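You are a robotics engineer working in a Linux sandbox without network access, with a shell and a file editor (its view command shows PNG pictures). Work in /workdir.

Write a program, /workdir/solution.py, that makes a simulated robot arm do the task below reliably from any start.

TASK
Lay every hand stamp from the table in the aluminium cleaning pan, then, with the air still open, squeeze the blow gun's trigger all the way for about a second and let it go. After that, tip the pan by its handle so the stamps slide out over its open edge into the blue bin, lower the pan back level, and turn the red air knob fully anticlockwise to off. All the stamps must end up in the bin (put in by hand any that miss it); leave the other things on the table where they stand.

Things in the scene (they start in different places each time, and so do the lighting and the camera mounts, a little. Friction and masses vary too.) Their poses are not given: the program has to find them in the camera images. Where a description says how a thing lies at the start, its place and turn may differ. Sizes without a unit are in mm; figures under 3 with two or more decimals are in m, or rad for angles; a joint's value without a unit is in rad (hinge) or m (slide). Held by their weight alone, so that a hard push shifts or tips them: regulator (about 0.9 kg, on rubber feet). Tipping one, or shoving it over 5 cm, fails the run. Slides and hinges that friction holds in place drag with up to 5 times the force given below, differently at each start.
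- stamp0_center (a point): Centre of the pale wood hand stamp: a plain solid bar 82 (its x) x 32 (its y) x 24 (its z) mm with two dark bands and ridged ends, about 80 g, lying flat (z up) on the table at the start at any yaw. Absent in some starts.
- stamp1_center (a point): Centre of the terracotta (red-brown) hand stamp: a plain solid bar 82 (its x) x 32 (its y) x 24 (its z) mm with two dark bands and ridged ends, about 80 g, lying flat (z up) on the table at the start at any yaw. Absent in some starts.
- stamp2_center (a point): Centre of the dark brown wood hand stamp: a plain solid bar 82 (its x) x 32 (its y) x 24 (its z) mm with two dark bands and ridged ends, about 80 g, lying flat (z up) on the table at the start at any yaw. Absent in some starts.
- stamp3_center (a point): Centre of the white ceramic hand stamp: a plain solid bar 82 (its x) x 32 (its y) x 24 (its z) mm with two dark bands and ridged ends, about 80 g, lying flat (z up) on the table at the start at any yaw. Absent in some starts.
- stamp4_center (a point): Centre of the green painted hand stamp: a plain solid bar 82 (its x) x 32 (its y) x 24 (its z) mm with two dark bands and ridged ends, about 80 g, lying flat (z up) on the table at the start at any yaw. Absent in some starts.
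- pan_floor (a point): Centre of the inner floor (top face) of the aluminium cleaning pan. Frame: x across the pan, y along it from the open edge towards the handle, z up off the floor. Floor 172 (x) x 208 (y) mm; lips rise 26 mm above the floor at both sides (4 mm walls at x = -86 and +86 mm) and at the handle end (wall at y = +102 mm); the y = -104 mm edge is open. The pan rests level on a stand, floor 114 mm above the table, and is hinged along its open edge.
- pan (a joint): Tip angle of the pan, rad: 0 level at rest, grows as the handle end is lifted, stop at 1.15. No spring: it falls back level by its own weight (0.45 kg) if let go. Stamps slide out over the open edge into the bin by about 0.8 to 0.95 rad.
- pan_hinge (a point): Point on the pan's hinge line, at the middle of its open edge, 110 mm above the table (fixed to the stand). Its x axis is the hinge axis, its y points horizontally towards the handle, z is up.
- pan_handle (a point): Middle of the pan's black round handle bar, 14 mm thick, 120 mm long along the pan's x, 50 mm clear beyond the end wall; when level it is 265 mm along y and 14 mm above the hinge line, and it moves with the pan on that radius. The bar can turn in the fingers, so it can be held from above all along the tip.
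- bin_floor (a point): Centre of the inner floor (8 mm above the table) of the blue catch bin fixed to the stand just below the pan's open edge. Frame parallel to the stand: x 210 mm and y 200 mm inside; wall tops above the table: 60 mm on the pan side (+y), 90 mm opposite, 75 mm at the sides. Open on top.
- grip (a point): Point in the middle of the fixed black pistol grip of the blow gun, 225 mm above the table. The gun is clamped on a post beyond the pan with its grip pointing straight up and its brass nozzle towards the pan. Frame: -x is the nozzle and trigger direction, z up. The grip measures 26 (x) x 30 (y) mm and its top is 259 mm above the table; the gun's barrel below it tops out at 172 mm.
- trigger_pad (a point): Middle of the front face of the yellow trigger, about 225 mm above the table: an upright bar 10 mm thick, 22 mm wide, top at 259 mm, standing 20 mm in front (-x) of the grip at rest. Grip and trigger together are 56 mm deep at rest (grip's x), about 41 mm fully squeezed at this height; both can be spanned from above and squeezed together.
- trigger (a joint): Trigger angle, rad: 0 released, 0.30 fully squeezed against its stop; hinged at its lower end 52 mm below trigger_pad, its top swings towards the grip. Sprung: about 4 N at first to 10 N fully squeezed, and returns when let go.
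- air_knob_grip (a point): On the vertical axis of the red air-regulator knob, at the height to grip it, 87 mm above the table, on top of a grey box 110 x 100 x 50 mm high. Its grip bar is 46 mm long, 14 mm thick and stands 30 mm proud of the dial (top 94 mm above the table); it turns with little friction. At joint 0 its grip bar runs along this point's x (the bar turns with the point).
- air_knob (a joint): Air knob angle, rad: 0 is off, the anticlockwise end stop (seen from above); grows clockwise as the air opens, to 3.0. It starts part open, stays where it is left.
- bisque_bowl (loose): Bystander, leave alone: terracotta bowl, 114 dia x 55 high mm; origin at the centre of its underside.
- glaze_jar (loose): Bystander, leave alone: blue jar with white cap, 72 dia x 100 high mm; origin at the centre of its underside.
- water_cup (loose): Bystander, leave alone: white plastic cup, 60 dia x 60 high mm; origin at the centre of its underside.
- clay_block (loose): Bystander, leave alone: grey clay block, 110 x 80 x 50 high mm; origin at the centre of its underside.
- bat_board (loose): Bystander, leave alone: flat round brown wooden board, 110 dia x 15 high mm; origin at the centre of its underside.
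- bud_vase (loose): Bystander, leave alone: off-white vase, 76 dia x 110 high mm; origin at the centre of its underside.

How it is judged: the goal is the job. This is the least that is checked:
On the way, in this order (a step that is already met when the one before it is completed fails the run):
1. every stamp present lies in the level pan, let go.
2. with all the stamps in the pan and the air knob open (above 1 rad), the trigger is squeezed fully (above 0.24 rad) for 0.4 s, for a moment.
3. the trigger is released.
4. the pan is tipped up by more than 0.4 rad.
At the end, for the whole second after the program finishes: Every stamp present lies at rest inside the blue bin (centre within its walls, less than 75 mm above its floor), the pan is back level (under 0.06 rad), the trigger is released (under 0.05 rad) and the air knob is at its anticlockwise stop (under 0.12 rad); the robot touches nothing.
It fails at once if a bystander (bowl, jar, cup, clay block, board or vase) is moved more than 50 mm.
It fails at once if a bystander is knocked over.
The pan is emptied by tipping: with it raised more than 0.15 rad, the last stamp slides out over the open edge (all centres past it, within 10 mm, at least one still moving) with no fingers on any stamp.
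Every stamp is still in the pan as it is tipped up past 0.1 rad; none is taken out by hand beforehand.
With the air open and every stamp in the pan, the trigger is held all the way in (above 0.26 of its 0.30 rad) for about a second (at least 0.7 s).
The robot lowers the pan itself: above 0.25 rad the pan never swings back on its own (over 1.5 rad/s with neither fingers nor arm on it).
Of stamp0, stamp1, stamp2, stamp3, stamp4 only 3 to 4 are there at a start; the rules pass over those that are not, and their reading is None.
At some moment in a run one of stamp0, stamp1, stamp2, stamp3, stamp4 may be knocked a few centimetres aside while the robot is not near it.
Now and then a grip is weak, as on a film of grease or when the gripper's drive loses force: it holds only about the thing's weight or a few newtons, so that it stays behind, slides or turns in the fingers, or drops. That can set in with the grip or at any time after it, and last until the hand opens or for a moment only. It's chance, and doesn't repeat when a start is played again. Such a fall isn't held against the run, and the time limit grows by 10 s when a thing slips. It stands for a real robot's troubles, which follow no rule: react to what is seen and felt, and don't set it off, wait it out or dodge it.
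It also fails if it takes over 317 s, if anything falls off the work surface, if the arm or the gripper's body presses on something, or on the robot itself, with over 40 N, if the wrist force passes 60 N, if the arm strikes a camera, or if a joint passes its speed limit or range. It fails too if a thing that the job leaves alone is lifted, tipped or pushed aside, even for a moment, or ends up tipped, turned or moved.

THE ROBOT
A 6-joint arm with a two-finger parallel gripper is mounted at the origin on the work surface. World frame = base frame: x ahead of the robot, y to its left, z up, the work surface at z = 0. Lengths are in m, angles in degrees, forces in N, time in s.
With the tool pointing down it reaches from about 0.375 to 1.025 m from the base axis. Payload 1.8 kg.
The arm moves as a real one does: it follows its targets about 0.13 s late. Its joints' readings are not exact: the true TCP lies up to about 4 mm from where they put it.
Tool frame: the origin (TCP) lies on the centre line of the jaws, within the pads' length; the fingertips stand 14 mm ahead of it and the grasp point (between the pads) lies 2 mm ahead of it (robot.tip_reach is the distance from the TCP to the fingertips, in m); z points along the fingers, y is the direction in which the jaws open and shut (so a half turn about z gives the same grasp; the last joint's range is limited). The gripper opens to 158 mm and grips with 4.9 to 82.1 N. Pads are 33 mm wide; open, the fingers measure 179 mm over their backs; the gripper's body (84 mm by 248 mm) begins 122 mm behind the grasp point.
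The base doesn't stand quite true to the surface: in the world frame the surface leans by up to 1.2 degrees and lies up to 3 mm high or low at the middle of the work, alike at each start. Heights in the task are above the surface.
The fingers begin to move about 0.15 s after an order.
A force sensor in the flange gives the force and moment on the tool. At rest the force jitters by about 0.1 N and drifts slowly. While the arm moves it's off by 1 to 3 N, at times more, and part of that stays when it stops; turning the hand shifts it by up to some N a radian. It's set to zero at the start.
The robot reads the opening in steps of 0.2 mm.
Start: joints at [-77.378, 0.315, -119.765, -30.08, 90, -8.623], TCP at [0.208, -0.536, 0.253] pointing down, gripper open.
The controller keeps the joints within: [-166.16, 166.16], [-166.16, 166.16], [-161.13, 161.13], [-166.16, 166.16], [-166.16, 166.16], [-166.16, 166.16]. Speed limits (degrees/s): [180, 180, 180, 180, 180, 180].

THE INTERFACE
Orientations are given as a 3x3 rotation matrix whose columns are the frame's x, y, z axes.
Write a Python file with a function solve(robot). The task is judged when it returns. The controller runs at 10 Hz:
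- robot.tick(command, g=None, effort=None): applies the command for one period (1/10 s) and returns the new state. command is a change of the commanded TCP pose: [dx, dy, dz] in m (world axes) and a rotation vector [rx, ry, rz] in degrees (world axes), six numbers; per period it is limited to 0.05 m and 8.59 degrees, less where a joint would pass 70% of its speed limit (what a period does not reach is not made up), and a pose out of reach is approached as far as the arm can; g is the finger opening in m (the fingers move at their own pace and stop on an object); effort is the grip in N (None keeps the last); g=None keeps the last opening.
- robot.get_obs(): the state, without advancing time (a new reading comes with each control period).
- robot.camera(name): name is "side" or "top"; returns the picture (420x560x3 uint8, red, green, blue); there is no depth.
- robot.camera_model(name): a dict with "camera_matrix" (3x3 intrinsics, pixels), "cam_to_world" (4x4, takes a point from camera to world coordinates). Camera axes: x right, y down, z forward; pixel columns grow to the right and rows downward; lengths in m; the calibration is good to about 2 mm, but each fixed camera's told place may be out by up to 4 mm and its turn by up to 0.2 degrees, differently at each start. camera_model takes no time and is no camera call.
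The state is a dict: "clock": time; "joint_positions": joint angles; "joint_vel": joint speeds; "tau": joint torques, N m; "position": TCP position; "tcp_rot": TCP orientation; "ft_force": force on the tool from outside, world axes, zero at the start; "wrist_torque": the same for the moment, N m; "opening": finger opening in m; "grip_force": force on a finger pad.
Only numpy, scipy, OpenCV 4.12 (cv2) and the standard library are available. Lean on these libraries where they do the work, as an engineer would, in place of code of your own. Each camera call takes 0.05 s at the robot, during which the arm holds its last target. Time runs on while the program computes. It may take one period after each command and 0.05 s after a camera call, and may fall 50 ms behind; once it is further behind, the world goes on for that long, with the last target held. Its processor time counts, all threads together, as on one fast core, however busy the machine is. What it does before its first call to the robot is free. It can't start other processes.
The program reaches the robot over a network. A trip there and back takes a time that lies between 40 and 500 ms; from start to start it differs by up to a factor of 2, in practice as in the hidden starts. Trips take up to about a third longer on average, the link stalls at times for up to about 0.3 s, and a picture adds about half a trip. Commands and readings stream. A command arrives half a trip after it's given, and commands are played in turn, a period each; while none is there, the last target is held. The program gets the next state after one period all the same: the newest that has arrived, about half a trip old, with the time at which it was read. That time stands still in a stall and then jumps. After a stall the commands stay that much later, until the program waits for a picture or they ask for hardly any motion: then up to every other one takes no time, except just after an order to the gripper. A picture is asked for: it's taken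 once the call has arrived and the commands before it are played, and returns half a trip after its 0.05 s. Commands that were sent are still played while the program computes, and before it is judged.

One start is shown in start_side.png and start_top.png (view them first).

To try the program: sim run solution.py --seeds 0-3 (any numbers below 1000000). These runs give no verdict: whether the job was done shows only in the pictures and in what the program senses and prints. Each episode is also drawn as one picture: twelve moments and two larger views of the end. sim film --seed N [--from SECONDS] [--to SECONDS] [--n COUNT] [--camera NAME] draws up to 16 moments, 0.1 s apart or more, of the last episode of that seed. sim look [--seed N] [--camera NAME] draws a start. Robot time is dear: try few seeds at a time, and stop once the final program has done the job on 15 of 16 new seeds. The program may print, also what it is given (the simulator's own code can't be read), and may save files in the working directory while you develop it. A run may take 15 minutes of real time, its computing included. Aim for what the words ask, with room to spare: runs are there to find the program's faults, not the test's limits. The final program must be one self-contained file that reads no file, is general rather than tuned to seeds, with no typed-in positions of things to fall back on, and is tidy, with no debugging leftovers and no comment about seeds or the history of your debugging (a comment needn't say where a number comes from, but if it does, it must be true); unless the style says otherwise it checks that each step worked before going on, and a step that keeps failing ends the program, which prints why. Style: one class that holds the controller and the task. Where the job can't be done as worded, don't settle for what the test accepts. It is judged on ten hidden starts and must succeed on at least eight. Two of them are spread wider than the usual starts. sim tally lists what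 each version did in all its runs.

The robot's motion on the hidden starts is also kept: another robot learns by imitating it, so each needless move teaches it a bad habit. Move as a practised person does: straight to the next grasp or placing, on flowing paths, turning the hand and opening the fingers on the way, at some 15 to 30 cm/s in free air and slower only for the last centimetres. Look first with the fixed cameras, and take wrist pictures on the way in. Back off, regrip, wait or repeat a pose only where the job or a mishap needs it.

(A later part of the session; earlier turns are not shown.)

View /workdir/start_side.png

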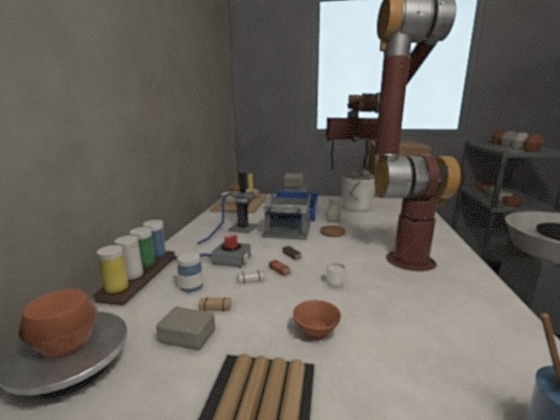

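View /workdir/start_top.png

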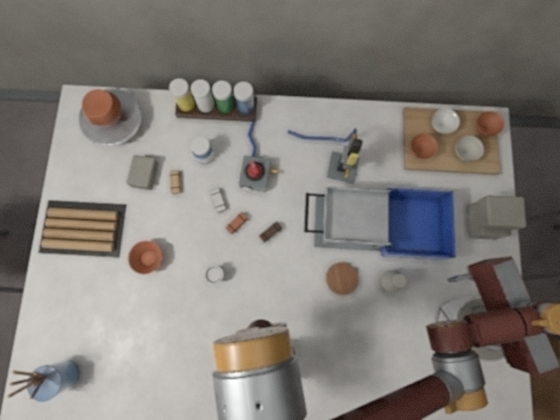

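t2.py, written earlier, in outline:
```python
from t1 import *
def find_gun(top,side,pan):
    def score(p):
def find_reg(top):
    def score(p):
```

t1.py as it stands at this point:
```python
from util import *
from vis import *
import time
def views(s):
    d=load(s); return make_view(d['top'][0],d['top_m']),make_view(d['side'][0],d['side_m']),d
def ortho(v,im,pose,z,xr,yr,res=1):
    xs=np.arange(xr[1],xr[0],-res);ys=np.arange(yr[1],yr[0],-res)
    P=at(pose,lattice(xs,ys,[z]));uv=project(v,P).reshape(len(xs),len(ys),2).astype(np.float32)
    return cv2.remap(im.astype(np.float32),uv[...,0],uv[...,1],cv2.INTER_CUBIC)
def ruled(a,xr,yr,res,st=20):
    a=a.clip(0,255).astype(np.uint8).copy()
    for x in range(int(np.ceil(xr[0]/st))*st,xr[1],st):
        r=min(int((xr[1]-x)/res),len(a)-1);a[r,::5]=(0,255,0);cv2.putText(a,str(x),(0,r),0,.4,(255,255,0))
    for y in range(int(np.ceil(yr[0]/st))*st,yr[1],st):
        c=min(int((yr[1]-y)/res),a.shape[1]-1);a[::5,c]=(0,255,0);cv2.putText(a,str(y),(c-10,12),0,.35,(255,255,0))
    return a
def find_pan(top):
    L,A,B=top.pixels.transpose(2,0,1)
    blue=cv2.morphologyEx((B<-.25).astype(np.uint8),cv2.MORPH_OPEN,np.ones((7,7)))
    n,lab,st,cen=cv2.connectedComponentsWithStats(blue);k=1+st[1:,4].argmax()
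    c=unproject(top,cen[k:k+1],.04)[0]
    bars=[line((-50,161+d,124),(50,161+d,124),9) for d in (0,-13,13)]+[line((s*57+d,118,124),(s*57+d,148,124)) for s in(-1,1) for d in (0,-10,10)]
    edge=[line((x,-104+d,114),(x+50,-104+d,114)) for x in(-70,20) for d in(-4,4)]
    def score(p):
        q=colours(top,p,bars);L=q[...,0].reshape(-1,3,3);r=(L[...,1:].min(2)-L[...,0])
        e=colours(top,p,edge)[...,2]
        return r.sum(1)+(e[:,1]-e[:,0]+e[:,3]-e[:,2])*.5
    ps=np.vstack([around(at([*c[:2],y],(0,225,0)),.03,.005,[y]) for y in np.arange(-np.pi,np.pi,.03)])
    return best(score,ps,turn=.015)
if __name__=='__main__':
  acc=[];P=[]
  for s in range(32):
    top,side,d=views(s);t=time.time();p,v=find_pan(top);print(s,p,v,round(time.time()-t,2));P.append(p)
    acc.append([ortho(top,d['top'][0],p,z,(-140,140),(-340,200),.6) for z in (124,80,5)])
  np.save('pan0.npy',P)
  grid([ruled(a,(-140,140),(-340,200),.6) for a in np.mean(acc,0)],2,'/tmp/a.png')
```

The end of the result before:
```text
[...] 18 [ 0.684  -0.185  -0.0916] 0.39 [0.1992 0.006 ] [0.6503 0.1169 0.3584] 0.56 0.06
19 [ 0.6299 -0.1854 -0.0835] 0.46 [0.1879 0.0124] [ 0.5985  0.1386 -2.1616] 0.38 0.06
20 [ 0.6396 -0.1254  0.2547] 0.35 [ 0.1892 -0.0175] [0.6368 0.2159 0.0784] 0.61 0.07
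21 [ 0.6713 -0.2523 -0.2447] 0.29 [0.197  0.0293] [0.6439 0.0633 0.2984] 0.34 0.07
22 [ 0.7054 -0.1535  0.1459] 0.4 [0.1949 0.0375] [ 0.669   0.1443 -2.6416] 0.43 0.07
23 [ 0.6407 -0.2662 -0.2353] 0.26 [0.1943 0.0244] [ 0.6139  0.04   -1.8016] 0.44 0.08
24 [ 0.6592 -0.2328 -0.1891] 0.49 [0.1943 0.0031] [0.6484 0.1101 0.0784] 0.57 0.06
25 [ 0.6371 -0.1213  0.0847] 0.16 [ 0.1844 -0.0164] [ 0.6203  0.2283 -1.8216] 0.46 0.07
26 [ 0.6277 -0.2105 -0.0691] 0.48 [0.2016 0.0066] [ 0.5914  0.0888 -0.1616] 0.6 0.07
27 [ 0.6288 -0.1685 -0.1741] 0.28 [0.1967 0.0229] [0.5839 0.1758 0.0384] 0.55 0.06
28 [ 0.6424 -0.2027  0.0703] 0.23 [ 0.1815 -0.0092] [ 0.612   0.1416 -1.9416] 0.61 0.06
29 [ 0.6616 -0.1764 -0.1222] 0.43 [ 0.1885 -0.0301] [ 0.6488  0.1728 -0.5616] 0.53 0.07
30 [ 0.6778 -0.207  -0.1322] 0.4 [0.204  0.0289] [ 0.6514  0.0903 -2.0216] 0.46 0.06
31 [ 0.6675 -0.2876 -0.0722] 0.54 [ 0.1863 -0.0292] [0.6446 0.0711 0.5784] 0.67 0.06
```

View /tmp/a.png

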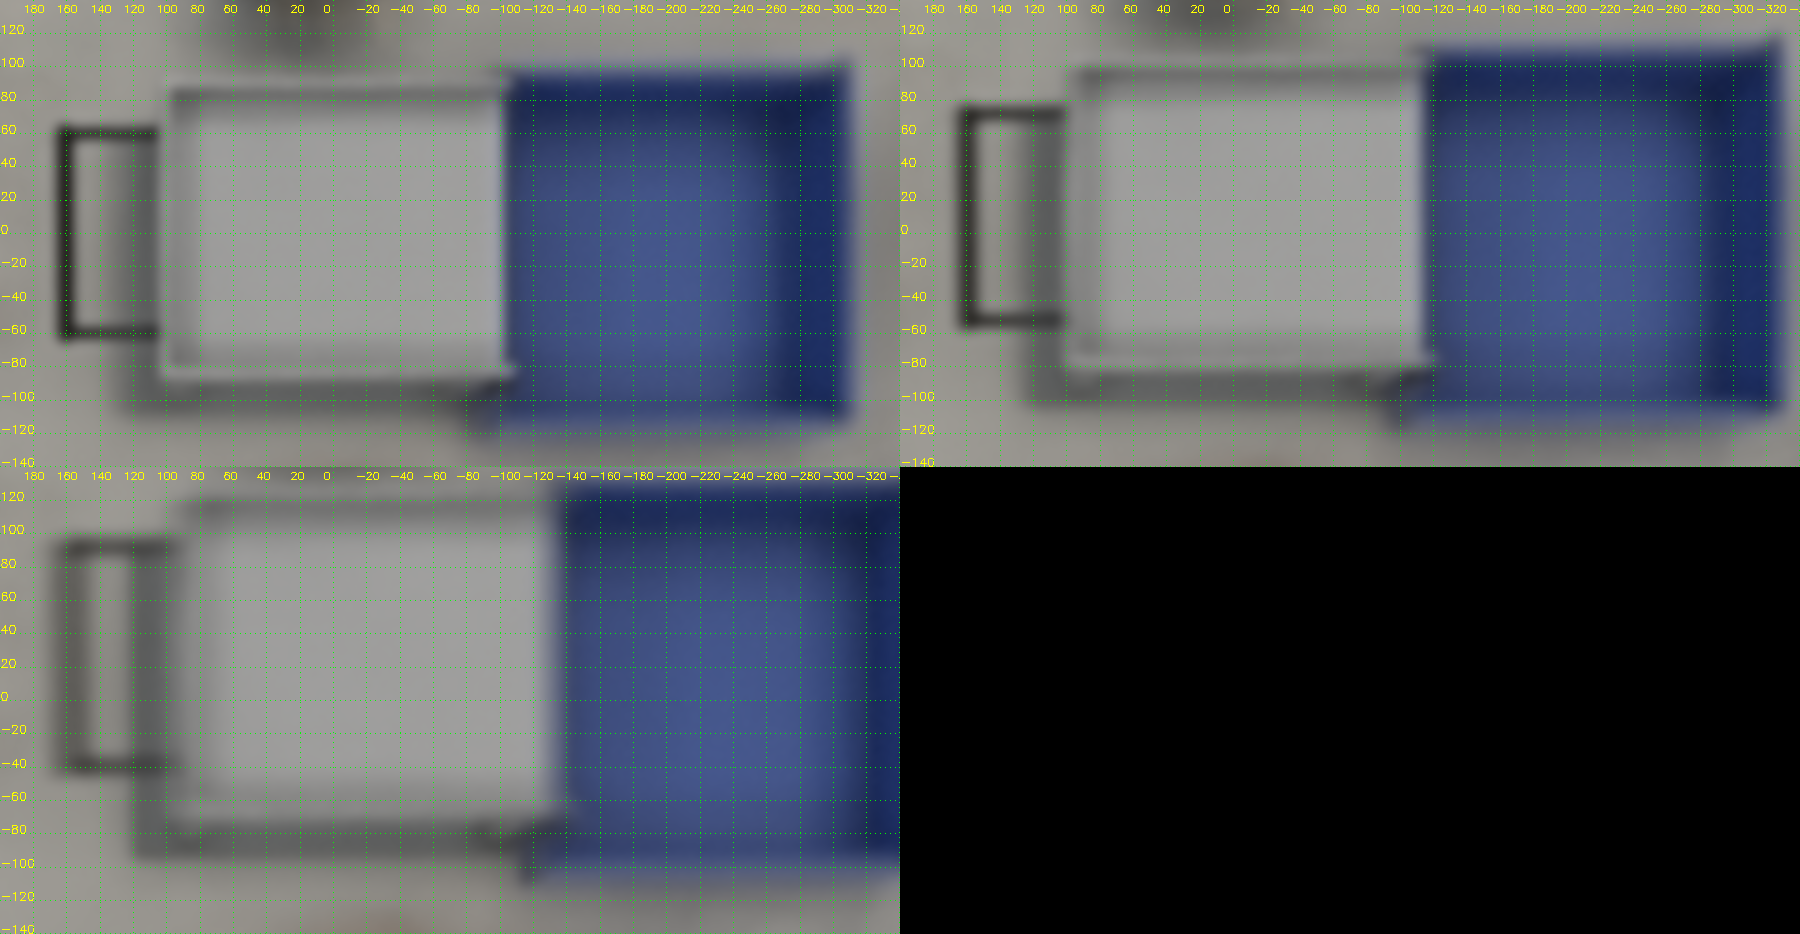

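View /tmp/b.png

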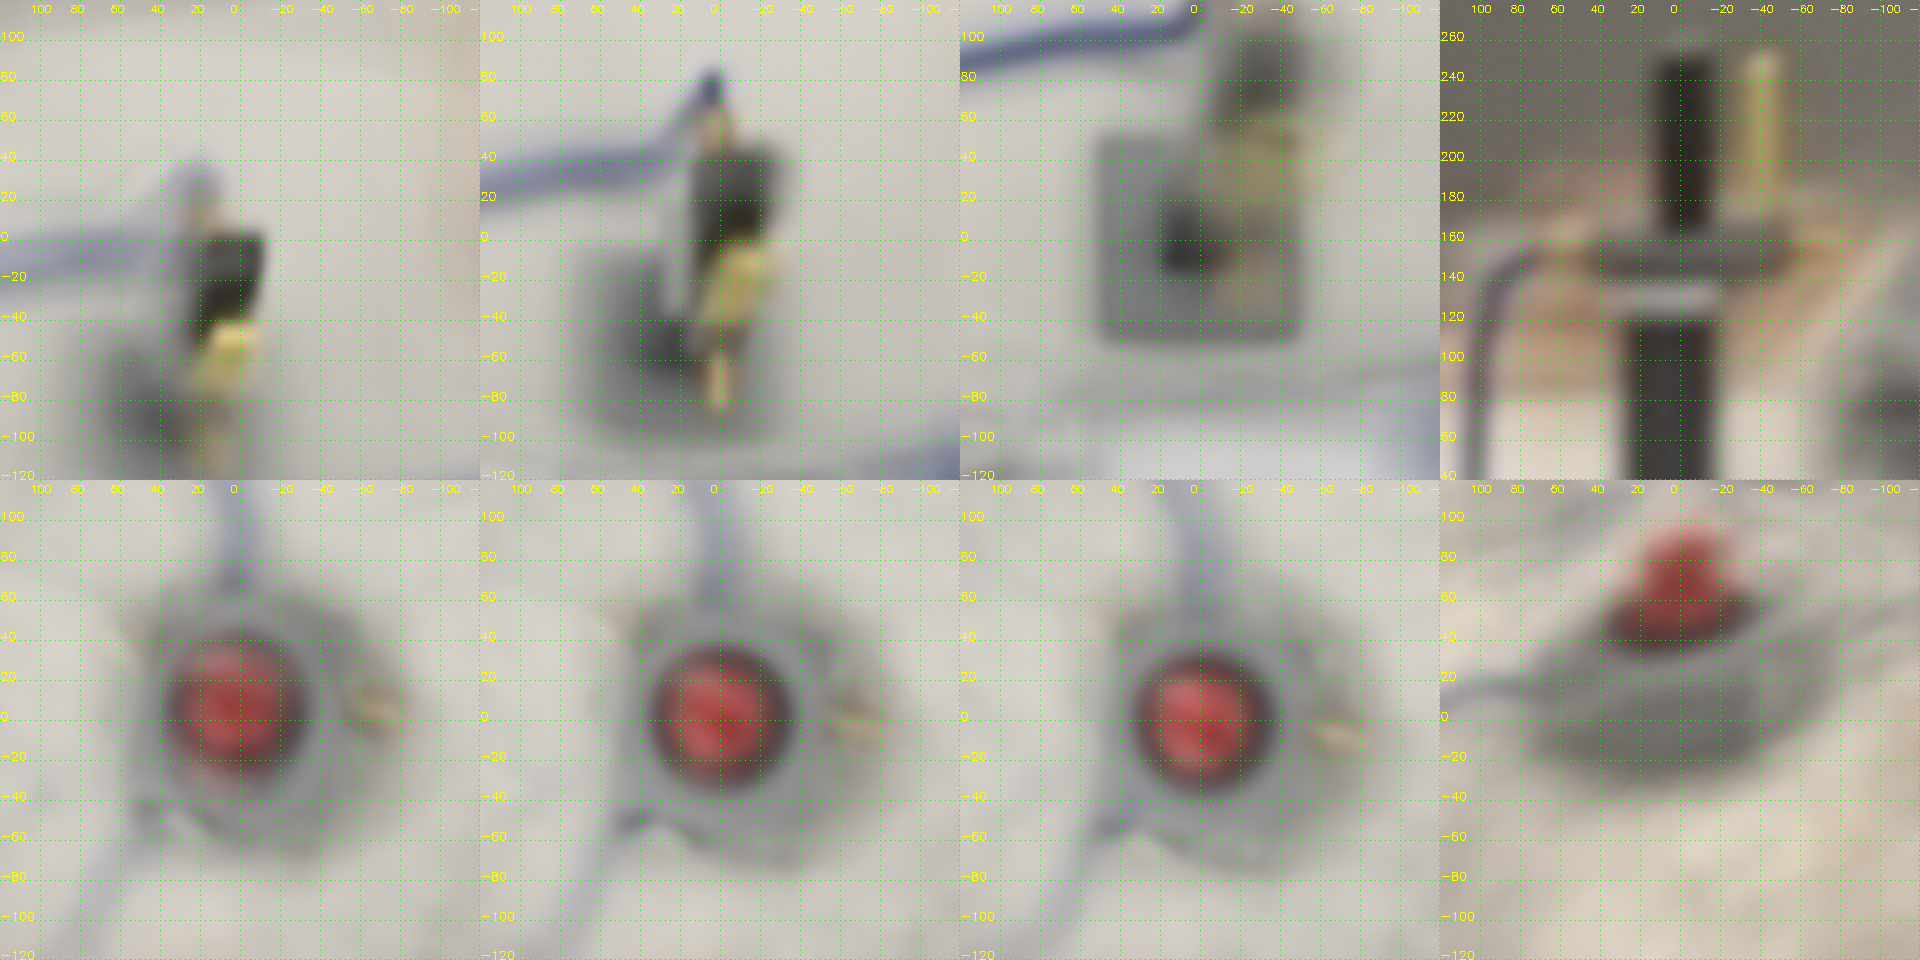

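```bash
cd /workdir; cat >> vis.py <<'E'
from scipy.optimize import minimize
def prism(outline, z0, z1):
    """Faces of an upright solid, each anticlockwise seen from outside."""
    low, high = (np.c_[outline, np.full(len(outline), z)] for z in (z0, z1))
    if len(outline) > 4:
        return [np.vstack([low,high]), high]
    return [np.array([low[k-1], low[k], high[k], high[k-1]]) for k in range(4)] + [high]
def block(x0,x1,y0,y1,z0,z1):
    return prism(np.array([(x0,y0),(x1,y0),(x1,y1),(x0,y1)]),z0,z1)
def disc(r,z0,z1):
    return prism(ring(r,0,20)[:,:2],z0,z1)
def rod(x0,x1,r,z):
    c=ring(r,0,8)
    return [np.vstack([np.c_[np.full(8,x),c[:,0],z+c[:,1]] for x in (x0,x1)])]
def misfit_of(view, faces, pose, margin=3, window=None):
    K=4
    counts=np.cumsum([len(f) for f in faces])[:-1];pts=np.vstack(faces)
    uv=project(view,at(pose,pts if window is None else np.vstack(window)))
    lo=np.floor(uv.min(0)).astype(int)-margin;w,h=np.ceil(uv.max(0)).astype(int)+margin-lo
    mask=np.zeros((h,w),np.uint8);cv2.fillConvexPoly(mask,cv2.convexHull((uv-lo).round().astype(np.int32)),1)
    mask=cv2.dilate(mask,np.ones((2*margin+1,)*2)).ravel()>0
    seen=view.pixels[lo[1]:lo[1]+h,lo[0]:lo[0]+w].reshape(-1,3)[mask]*[1,1.5,1.5]
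    cell=(np.arange(h*K)//K*w)[:,None]+np.arange(w*K)//K
    slope=lattice(np.linspace(-1,1,h),np.linspace(-1,1,w))[mask]
    n=len(faces)+1
    def misfit(pose, show=False, pts=pts):
        uv=((project(view,at(pose,pts))-lo+.5)*K-.5)*16
        lab=np.zeros((h*K,w*K),np.uint8)
        for k,f in enumerate(np.split(uv.round().astype(np.int32),counts)):
            if len(f)>4: f=cv2.convexHull(f)
            elif cv2.contourArea(f,True)>=0: continue
            cv2.fillConvexPoly(lab,f,k+1,shift=4)
        A=np.bincount((cell*n+lab).ravel(),minlength=h*w*n).reshape(h,w,n).astype(np.float32)/K**2
        A=cv2.GaussianBlur(A,(5,5),.8).reshape(-1,n)[mask]
        A=np.c_[A,A[:,:1]*slope]
        col=np.linalg.solve(A.T@A+.02*np.eye(n+2),A.T@seen)
        r=((seen-A@col)**2).sum(1)
        if show:
            o=np.zeros((2,h*w));o[0,mask]=seen[:,0]+seen[:,1:].sum(1)*.4;o[1,mask]=(A@col)@[1,.4,.4];return o.reshape(2*h,w)
        return np.sqrt(r+.003).mean()
    return misfit
def fit(cost,x,step):
    x=np.array(x,float);step=np.array(step)
    r=minimize(lambda d:cost(x+d*step),x*0,method='Nelder-Mead',options=dict(initial_simplex=np.vstack([x*0,np.eye(len(x))]),xatol=.1,fatol=1))
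    return x+r.x*step,r.fun
E
cat > t3.py <<'E'
from t2 import *
R=np.load('reg0.npy');G=np.load('gun0.npy')
acc=[];r=(-120,120);RR=[]
for s in range(32):
    top,side,d=views(s);p=R[s]
    e=[line((-40,y,50),(40,y,50),9) for y in range(-72,73,3)]+[line((x,-40,50),(x,40,50),9) for x in range(-72,73,3)]
    ps=p*[1,1,0]+lattice([0],[0],np.arange(-.78,.78,.02))
    q=colours(top,ps,e)[...,0].reshape(len(ps),2,-1);g=np.diff(q,axis=2)**2
    q=ps[(g[...,:12].sum((1,2))+g[...,-12:].sum((1,2))).argmax()];RR.append(q)
    acc.append([ortho(top,d['top'][0],q,z,r,r,.5) for z in (28,50,64)]+[elev(side,d['side'][0],q,r,(-120,120),.5)])
print(np.array(RR)[:,2]);np.save('reg1.npy',RR)
grid([ruled(a*1.3,r,r,.5) for i,a in enumerate(np.mean(acc,0))],4,'/tmp/b.png')
E
python3 t3.py
```

View /tmp/b.png

```text
[-0.36  0.   -0.24  0.04 -0.36 -0.2   0.2  -0.16 -0.42 -0.34 -0.14 -0.18  0.66 -0.54 -0.34 -0.3   0.12  0.06  0.14 -0.06 -0.18  0.12 -0.34 -0.18 -0.06  0.24
 -0.16 -0.22 -0.22  0.08 -0.38  0.22]
```

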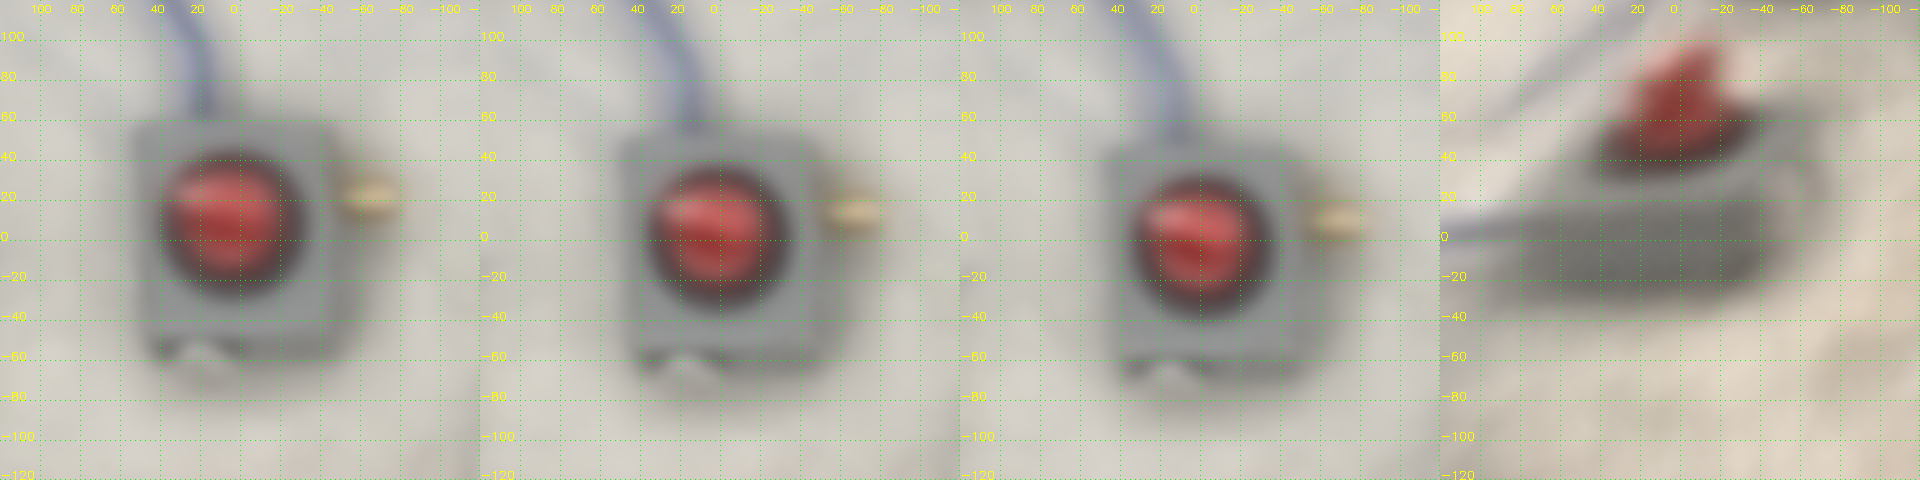

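```bash
cd /workdir; cat > t4.py <<'E'
from t2 import *
R=np.load('reg1.npy');G=np.load('gun0.npy')
def turned(faces,a): return [f@rot_z(a).T for f in faces]
BOX=block(-55,55,-50,50,4,50)+disc(36,50,52)[1:]+disc(24,52,64)
REG=turned(rod(50,80,8,28),-np.pi/2);REG=[REG[0]+[15,0,0]]+BOX
TOPF=block(-70,70,-70,70,49,50)[4:]
KNOB=disc(36,50,52)[1:]+disc(24,52,64)+block(-23,23,-7,7,64,94)+[np.array([(10,-2,94),(22,-2,94),(22,2,94),(10,2,94.)])]+[np.array([(-22,-2,94),(-10,-2,94),(-10,2,94),(-22,2,94.)])]
GUN=block(-50,50,-50,50,0,8)+block(-20,20,-15,15,8,128)+block(-24,24,-22,22,128,140)+rod(45,68,7,157)+rod(-52,45,14,157)+rod(-85,-52,6,157)+block(-13,13,-15,15,170,259)+block(-43,-33,-11,11,173,259)
if __name__=='__main__':
  ims=[];D=[]
  for s in range(32):
    top,side,d=views(s);t=time.time();p=R[s]
    ps=p*[1,1,0]+lattice([0],[0],np.arange(-np.pi,np.pi,.05))
    q=colours(top,ps,[line((15,-58,28),(15,-75,28)),line((60,15,25),(85,15,20))])[...,2];p=ps[(q[:,0]-q[:,1]).argmax()]
    f=misfit_of(top,REG,p);p,c=fit(f,p,[.003,.003,.08])
    ft,fs=misfit_of(top,KNOB,p,1),misfit_of(side,KNOB,p,2,window=disc(24,60,94))
    an=np.arange(0,np.pi,.2);a=an[np.argmin([ft([*p[:2],a]) for a in an])]
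    kt,c1=fit(ft,[*p[:2],a],[.002,.002,.15])
    a=an[np.argmin([fs([*kt[:2],a]) for a in an])]
    ks,c2=fit(fs,[*kt[:2],a],[.003,.008,.15])
    t1=time.time()
    g1,g2=misfit_of(top,GUN,G[s]),misfit_of(side,GUN,G[s]);gt,c3=fit(g1,G[s],[.003,.003,.08]);gs,c4=fit(lambda q:g2([*q,gt[2]]),gt[:2],[.003,.01])
    print(s,p.round(3),((kt-p)[:2]*1e3).round(1),((ks-kt)[:2]*1e3).round(1),'ang %.2f %.2f'%((p[2]-kt[2])%np.pi,(p[2]-ks[2])%np.pi),((gt-G[s])*1e3).round(1),((gs-gt[:2])*1e3).round(1),'%.3f %.3f %.3f t %.2f %.2f'%(c,c1,c3,t1-t,time.time()-t1))
    row=[cv2.resize(x,(110,220)) for x in (ft(kt,1),fs(ks,1),g1(gt,1),g2([*gs,gt[2]],1))]
    ims.append((np.hstack(row)*180).clip(0,255).astype(np.uint8)[...,None].repeat(3,2));D.append(np.r_[ks-kt,gs-gt[:2]])
  grid(ims[:20],4,'/tmp/a.png');print(np.median(D,0),np.std(D,0))
E
python3 t4.py
```

View /tmp/a.png

```text
0 [ 0.636  0.113 -0.301] [-0.6  0.5] [-9.  13.4] ang 1.64 1.38 [-1.7  2.  19.2] [-1.4  7.3] 0.104 0.093 0.101 t 0.08 0.11
1 [0.63  0.009 0.037] [-1.4  1.4] [  1.8 -11.1] ang 1.29 1.27 [-3.8  1.9  5.6] [ 7.4 -7.8] 0.100 0.086 0.097 t 0.04 0.07
2 [ 0.673  0.19  -0.205] [0.2 0.4] [-0.6  5.8] ang 1.50 1.37 [ 4.5  1.  40.1] [-1.   4.1] 0.107 0.081 0.107 t 0.04 0.06
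3 [ 0.677  0.173 -0.007] [-0.7 -0. ] [-0.6  0.3] ang 2.21 2.88 [-10.1   4.1  27. ] [ 8.2 -7.5] 0.123 0.092 0.128 t 0.04 0.08
4 [ 0.57   0.185 -0.011] [-1.6  0.5] [-1.6  9. ] ang 2.55 2.94 [-2.   3.  45.7] [ 1.8 17.9] 0.089 0.082 0.111 t 0.04 0.07
5 [ 0.629  0.116 -0.137] [-0.2  0.8] [ 3.5 -6.7] ang 1.65 1.32 [ 2.8  3.8 81.8] [ 1.1 -1.6] 0.094 0.084 0.103 t 0.04 0.06
6 [0.619 0.089 0.254] [-2.   0.1] [ 3.4 -2.5] ang 1.90 1.88 [ 3.6  2.2 35.3] [0.1 2.9] 0.094 0.085 0.089 t 0.05 0.05
7 [ 0.59   0.249 -0.108] [1.3 0.1] [6.4 0.8] ang 1.91 1.72 [-8.4 -0.3  0.8] [9.5 3.3] 0.134 0.100 0.124 t 0.05 0.08
8 [ 0.639  0.08  -0.143] [-1.3 -0.8] [ 1.6 -7.6] ang 1.99 1.65 [ -4.1   1.8 -27.9] [0.5 9.5] 0.098 0.084 0.122 t 0.04 0.06
9 [ 0.642  0.159 -0.269] [-0.   1.8] [-5.2 14.3] ang 2.13 1.81 [-3.4  2.5 53.1] [-0.8 15.7] 0.104 0.092 0.104 t 0.04 0.07
10 [ 0.595  0.257 -0.073] [-1.1  2. ] [-0.2  4.8] ang 2.62 2.01 [-6.2  1.  -1.4] [ 3.8 14.6] 0.106 0.084 0.102 t 0.05 0.06
11 [0.631 0.142 0.002] [-1.  -0.6] [ 5.6 -5.7] ang 1.93 0.29 [ 1.1  2.6 50.9] [ 3. 10.] 0.089 0.082 0.128 t 0.04 0.06
12 [ 0.658  0.097 -0.285] [ 0.8 -0.7] [1.5 0.6] ang 1.86 1.49 [-5.4  1.9  5.5] [ 0.9 23.5] 0.109 0.088 0.123 t 0.04 0.07
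13 [0.645 0.242 0.108] [-0.6  0.5] [-1.8 -5.6] ang 2.55 2.07 [ 3.3 -0.6  3. ] [-4.8  1. ] 0.125 0.082 0.098 t 0.05 0.07
14 [ 0.56   0.042 -0.332] [ 0.8 -1.3] [ 0.  -0.3] ang 1.98 2.67 [ -1.6  -0.5 -15.7] [4.1 5.6] 0.114 0.094 0.128 t 0.06 0.10
15 [0.645 0.21  0.198] [-0.  -1.1] [-2.9  1.2] ang 1.85 1.63 [-7.5  6.5 82. ] [-9.1 24.1] 0.090 0.070 0.107 t 0.08 0.12
16 [0.598 0.15  0.146] [-0.4 -1.1] [ 6.  -2.7] ang 1.89 1.68 [-5.5  1.6 12. ] [8.8 9.1] 0.090 0.080 0.123 t 0.06 0.11
17 [0.672 0.228 0.141] [-0.8  0.8] [ 7.5 -8.9] ang 2.33 1.93 [ 1.4  2.6 39.9] [  6.7 -19.7] 0.104 0.086 0.095 t 0.08 0.11
18 [0.656 0.117 0.159] [-0.9  1. ] [-2.4  7.8] ang 1.56 1.72 [-0.9  4.7 79.1] [-7.2 27.5] 0.096 0.091 0.106 t 0.09 0.13
19 [ 0.6    0.143 -0.034] [ 0.1 -0.5] [ 2.6 -2.2] ang 2.09 1.83 [-7.9  4.  50.7] [ 5. -1.] 0.096 0.074 0.121 t 0.07 0.10
20 [ 0.637  0.216 -0.142] [-0.8 -0.9] [4.3 0.8] ang 1.80 1.56 [ -2.4  -2.7 -73.2] [6.9 5.2] 0.094 0.085 0.133 t 0.06 0.10
21 [0.642 0.062 0.149] [0. 0.] [-4.3  6.2] ang 2.49 2.29 [ -7.9   3.9 -20.5] [-3.9  3.1] 0.105 0.075 0.123 t 0.07 0.11
22 [ 0.668  0.142 -0.288] [-0.9  0.3] [1.7 2.9] ang 1.80 1.52 [-9.5  1.7 14.7] [5.9 2.2] 0.128 0.087 0.127 t 0.08 0.12
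23 [ 0.611  0.043 -0.157] [ 1.  -0.8] [-0.   5.7] ang 1.88 1.67 [ -4.1   2.5 -12.8] [ 5.1 16.6] 0.114 0.091 0.154 t 0.07 0.08
24 [ 0.648  0.109 -0.056] [-0.3 -0.3] [  6.9 -10. ] ang 1.72 1.48 [-6.7  4.4 32.2] [ 14.4 -25.4] 0.108 0.084 0.114 t 0.08 0.10
25 [0.62  0.232 0.284] [ 0.  -0.4] [ 4.1 -1.6] ang 1.62 1.53 [-9.8  3.4 60. ] [ 3.5 16.6] 0.096 0.076 0.119 t 0.07 0.12
26 [ 0.598  0.09  -0.115] [-1.7  0.9] [ 8.8 -3.9] ang 1.50 0.87 [-6.4  2.1 -3. ] [8.2 7.1] 0.093 0.090 0.103 t 0.09 0.10
27 [ 0.58   0.176 -0.248] [ 1.6 -0.1] [-6.   9.1] ang 1.72 1.72 [ 0.2  0.6 -5. ] [-3.1 10.7] 0.130 0.102 0.126 t 0.08 0.08
28 [0.61  0.145 0.197] [ 0.3 -1.3] [-2.9  4.8] ang 2.45 2.01 [-6.   2.4 14.1] [-4.  21.3] 0.121 0.096 0.135 t 0.08 0.11
29 [0.647 0.17  0.043] [0.1 0.5] [-5.8 14.2] ang 1.40 1.36 [-6.6  1.8  6.3] [-0.8  7.4] 0.129 0.089 0.122 t 0.07 0.09
30 [0.652 0.095 0.095] [ 0.2 -1.6] [5.4 3.1] ang 2.26 0.23 [-0.7  2.7 32.4] [-2.1 25.6] 0.093 0.079 0.121 t 0.07 0.10
31 [0.645 0.072 0.35 ] [-1.1 -0.4] [-7.7 -0.8] ang 1.79 1.71 [  1.7  -3.2 -44.8] [-4.9 -0.9] 0.105 0.101 0.130 t 0.07 0.10
[0.0007 0.0007 0.2406 0.0014 0.0072] [0.0046 0.0067 0.6519 0.0053 0.0119]
```

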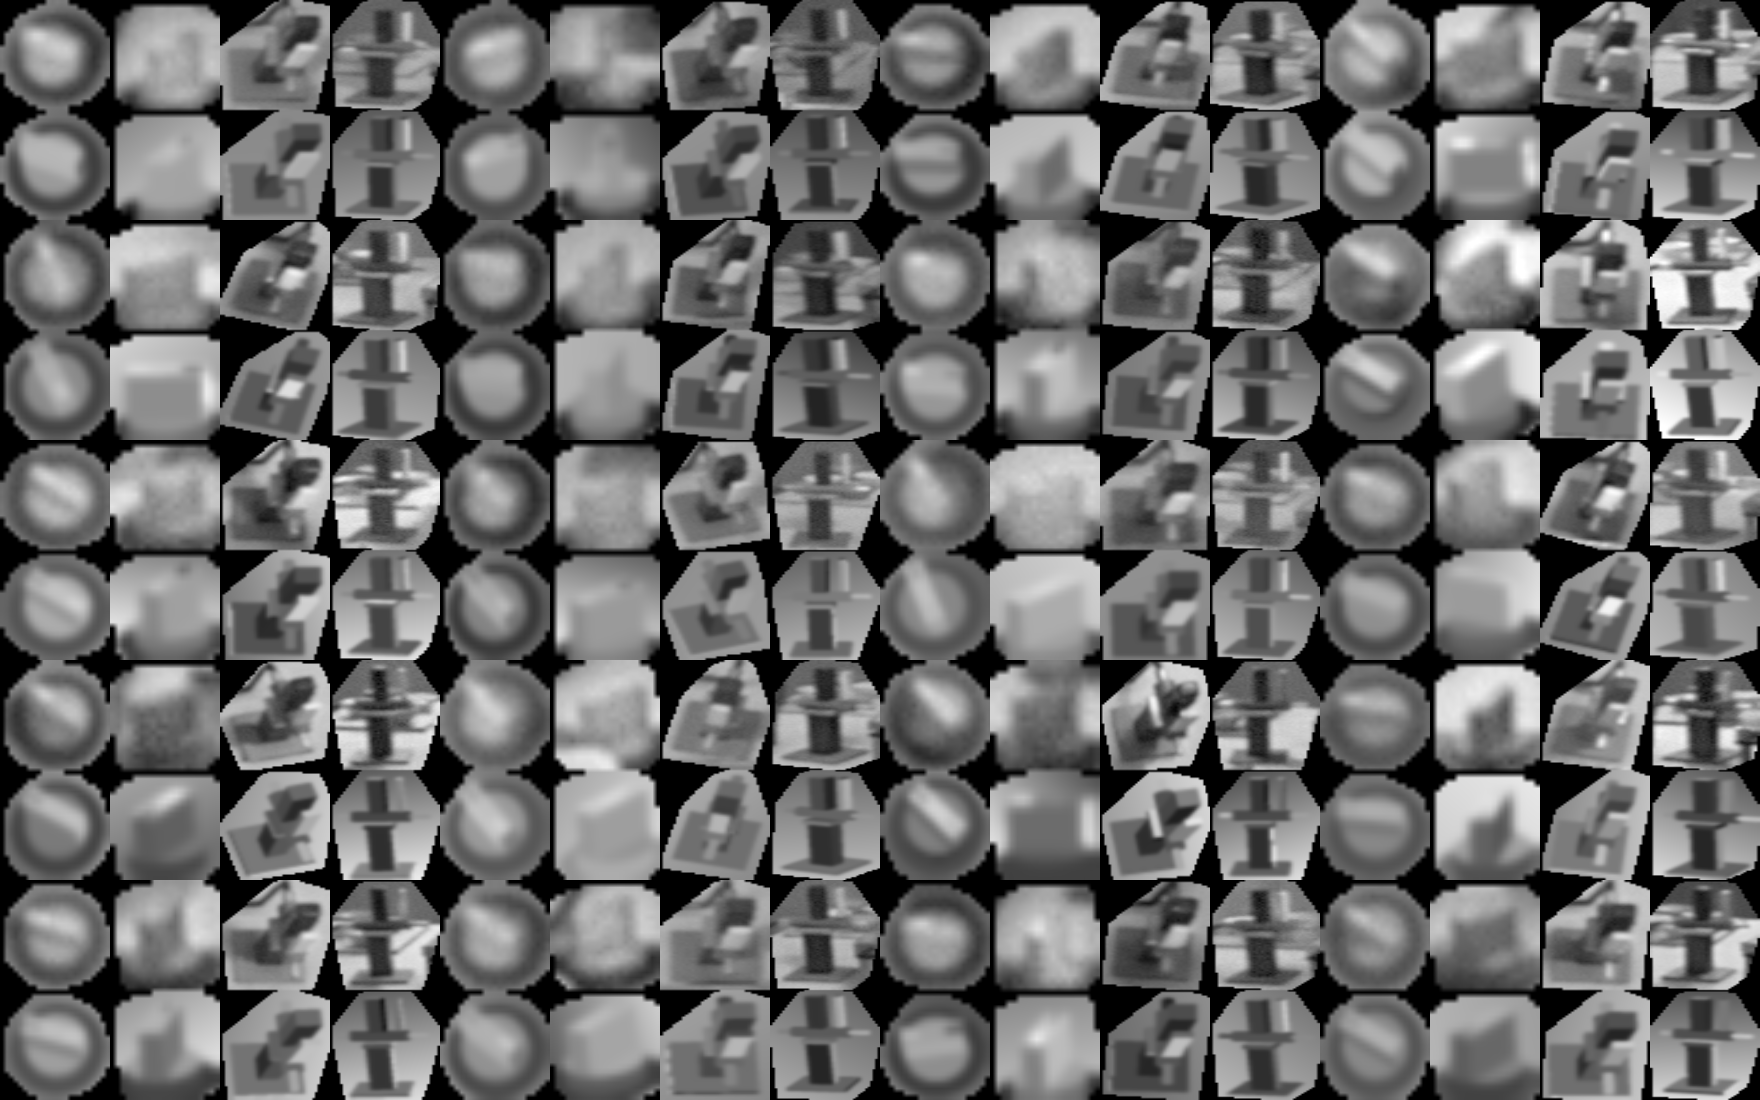

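```bash
cd /workdir; cat > t5.py <<'E'
from t2 import *
def stamp_patches(z,half=16):
    across=lambda u,v0,v1,n=3: line((u,v0,z),(u,v1,z),n)
    w=half-5
    P=[lattice([s*6,s*15],[-w+2,w-2],[z]) for s in(-1,1)]      #0,1 middle
    P+=[across(s*25,t*2,t*w,2) for s in(-1,1) for t in(-1,1)]   #2-5 bands
    P+=[across(s*34,-w+2,w-2) for s in(-1,1)]                    #6,7 ends
    P+=[line((s*8,t*(half+6),z),(s*32,t*(half+6),z),3) for s in(-1,1) for t in(-1,1)] #8-11 beside
    P+=[across(s*48,-w,w) for s in(-1,1)]                        #12,13 beyond
    P+=[line((s*6,t*(half-3),z),(s*34,t*(half-3),z),3) for s in(-1,1) for t in(-1,1)] #14-17 rim
    return P
KINDS={'pale':(.85,.2,.3),'terra':(.58,.35,.27),'dark':(.33,.12,.1),'white':(1,0,0),'green':(.42,-.22,0)}
def stamp_scores(top,poses,z=24):
    q=colours(top,poses,stamp_patches(z));body=q[:,:2].mean(1);L=q[...,0]
    inner=np.repeat(np.minimum(L[:,:2],L[:,6:8]),2,1)
    band=(inner-L[:,2:6])/(body[:,:1]+.2);band=(band.min(1)+band.mean(1))/2
    W=np.array([1,2,2],np.float32)
    dist=np.linalg.norm((q-body[:,None])*W,axis=2)
    step=np.sort(np.c_[dist[:,8:12]-dist[:,14:18],dist[:,12:14]-dist[:,6:8]],1)
    return body,band,step[:,1],step.mean(1),dist[:,0]
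if __name__=='__main__':
  ims=[];rows=[]
  for s in range(32):
    top,side,d=views(s);t=time.time()
    xy=lattice(np.arange(.25,.8,.005),np.arange(-.1,.6,.005),[0])
    ps=(xy[:,None]+lattice([0],[0],np.arange(12)*np.pi/12)).reshape(-1,3)
    def sc(p):
        b,band,s2,sm,u=stamp_scores(top,p);return 2*band+.5*s2+.5*sm-u
    v=sc(ps);o=[]
    for k in range(6):
        p,w=refine(sc,ps[v.argmax()],.002,.08,3);v[np.hypot(*(ps[:,:2]-p[:2]).T)<.035]=-9
        r=[x[0] for x in stamp_scores(top,p)];rows.append(np.r_[s,k,p,w,r[0],r[1:]])
        a=ortho(top,d['top'][0],p,24,(-55,55),(-40,40),1).clip(0,255).astype(np.uint8);cv2.putText(a,'%d %.2f'%(s,w),(0,10),0,.4,(255,255,0));ims.append(a)
  print(time.time()-t);np.save('st.npy',rows);grid(ims,24,'/tmp/a.png')
E
python3 t5.py
```

View /tmp/a.png

```text
0.5717120170593262
```

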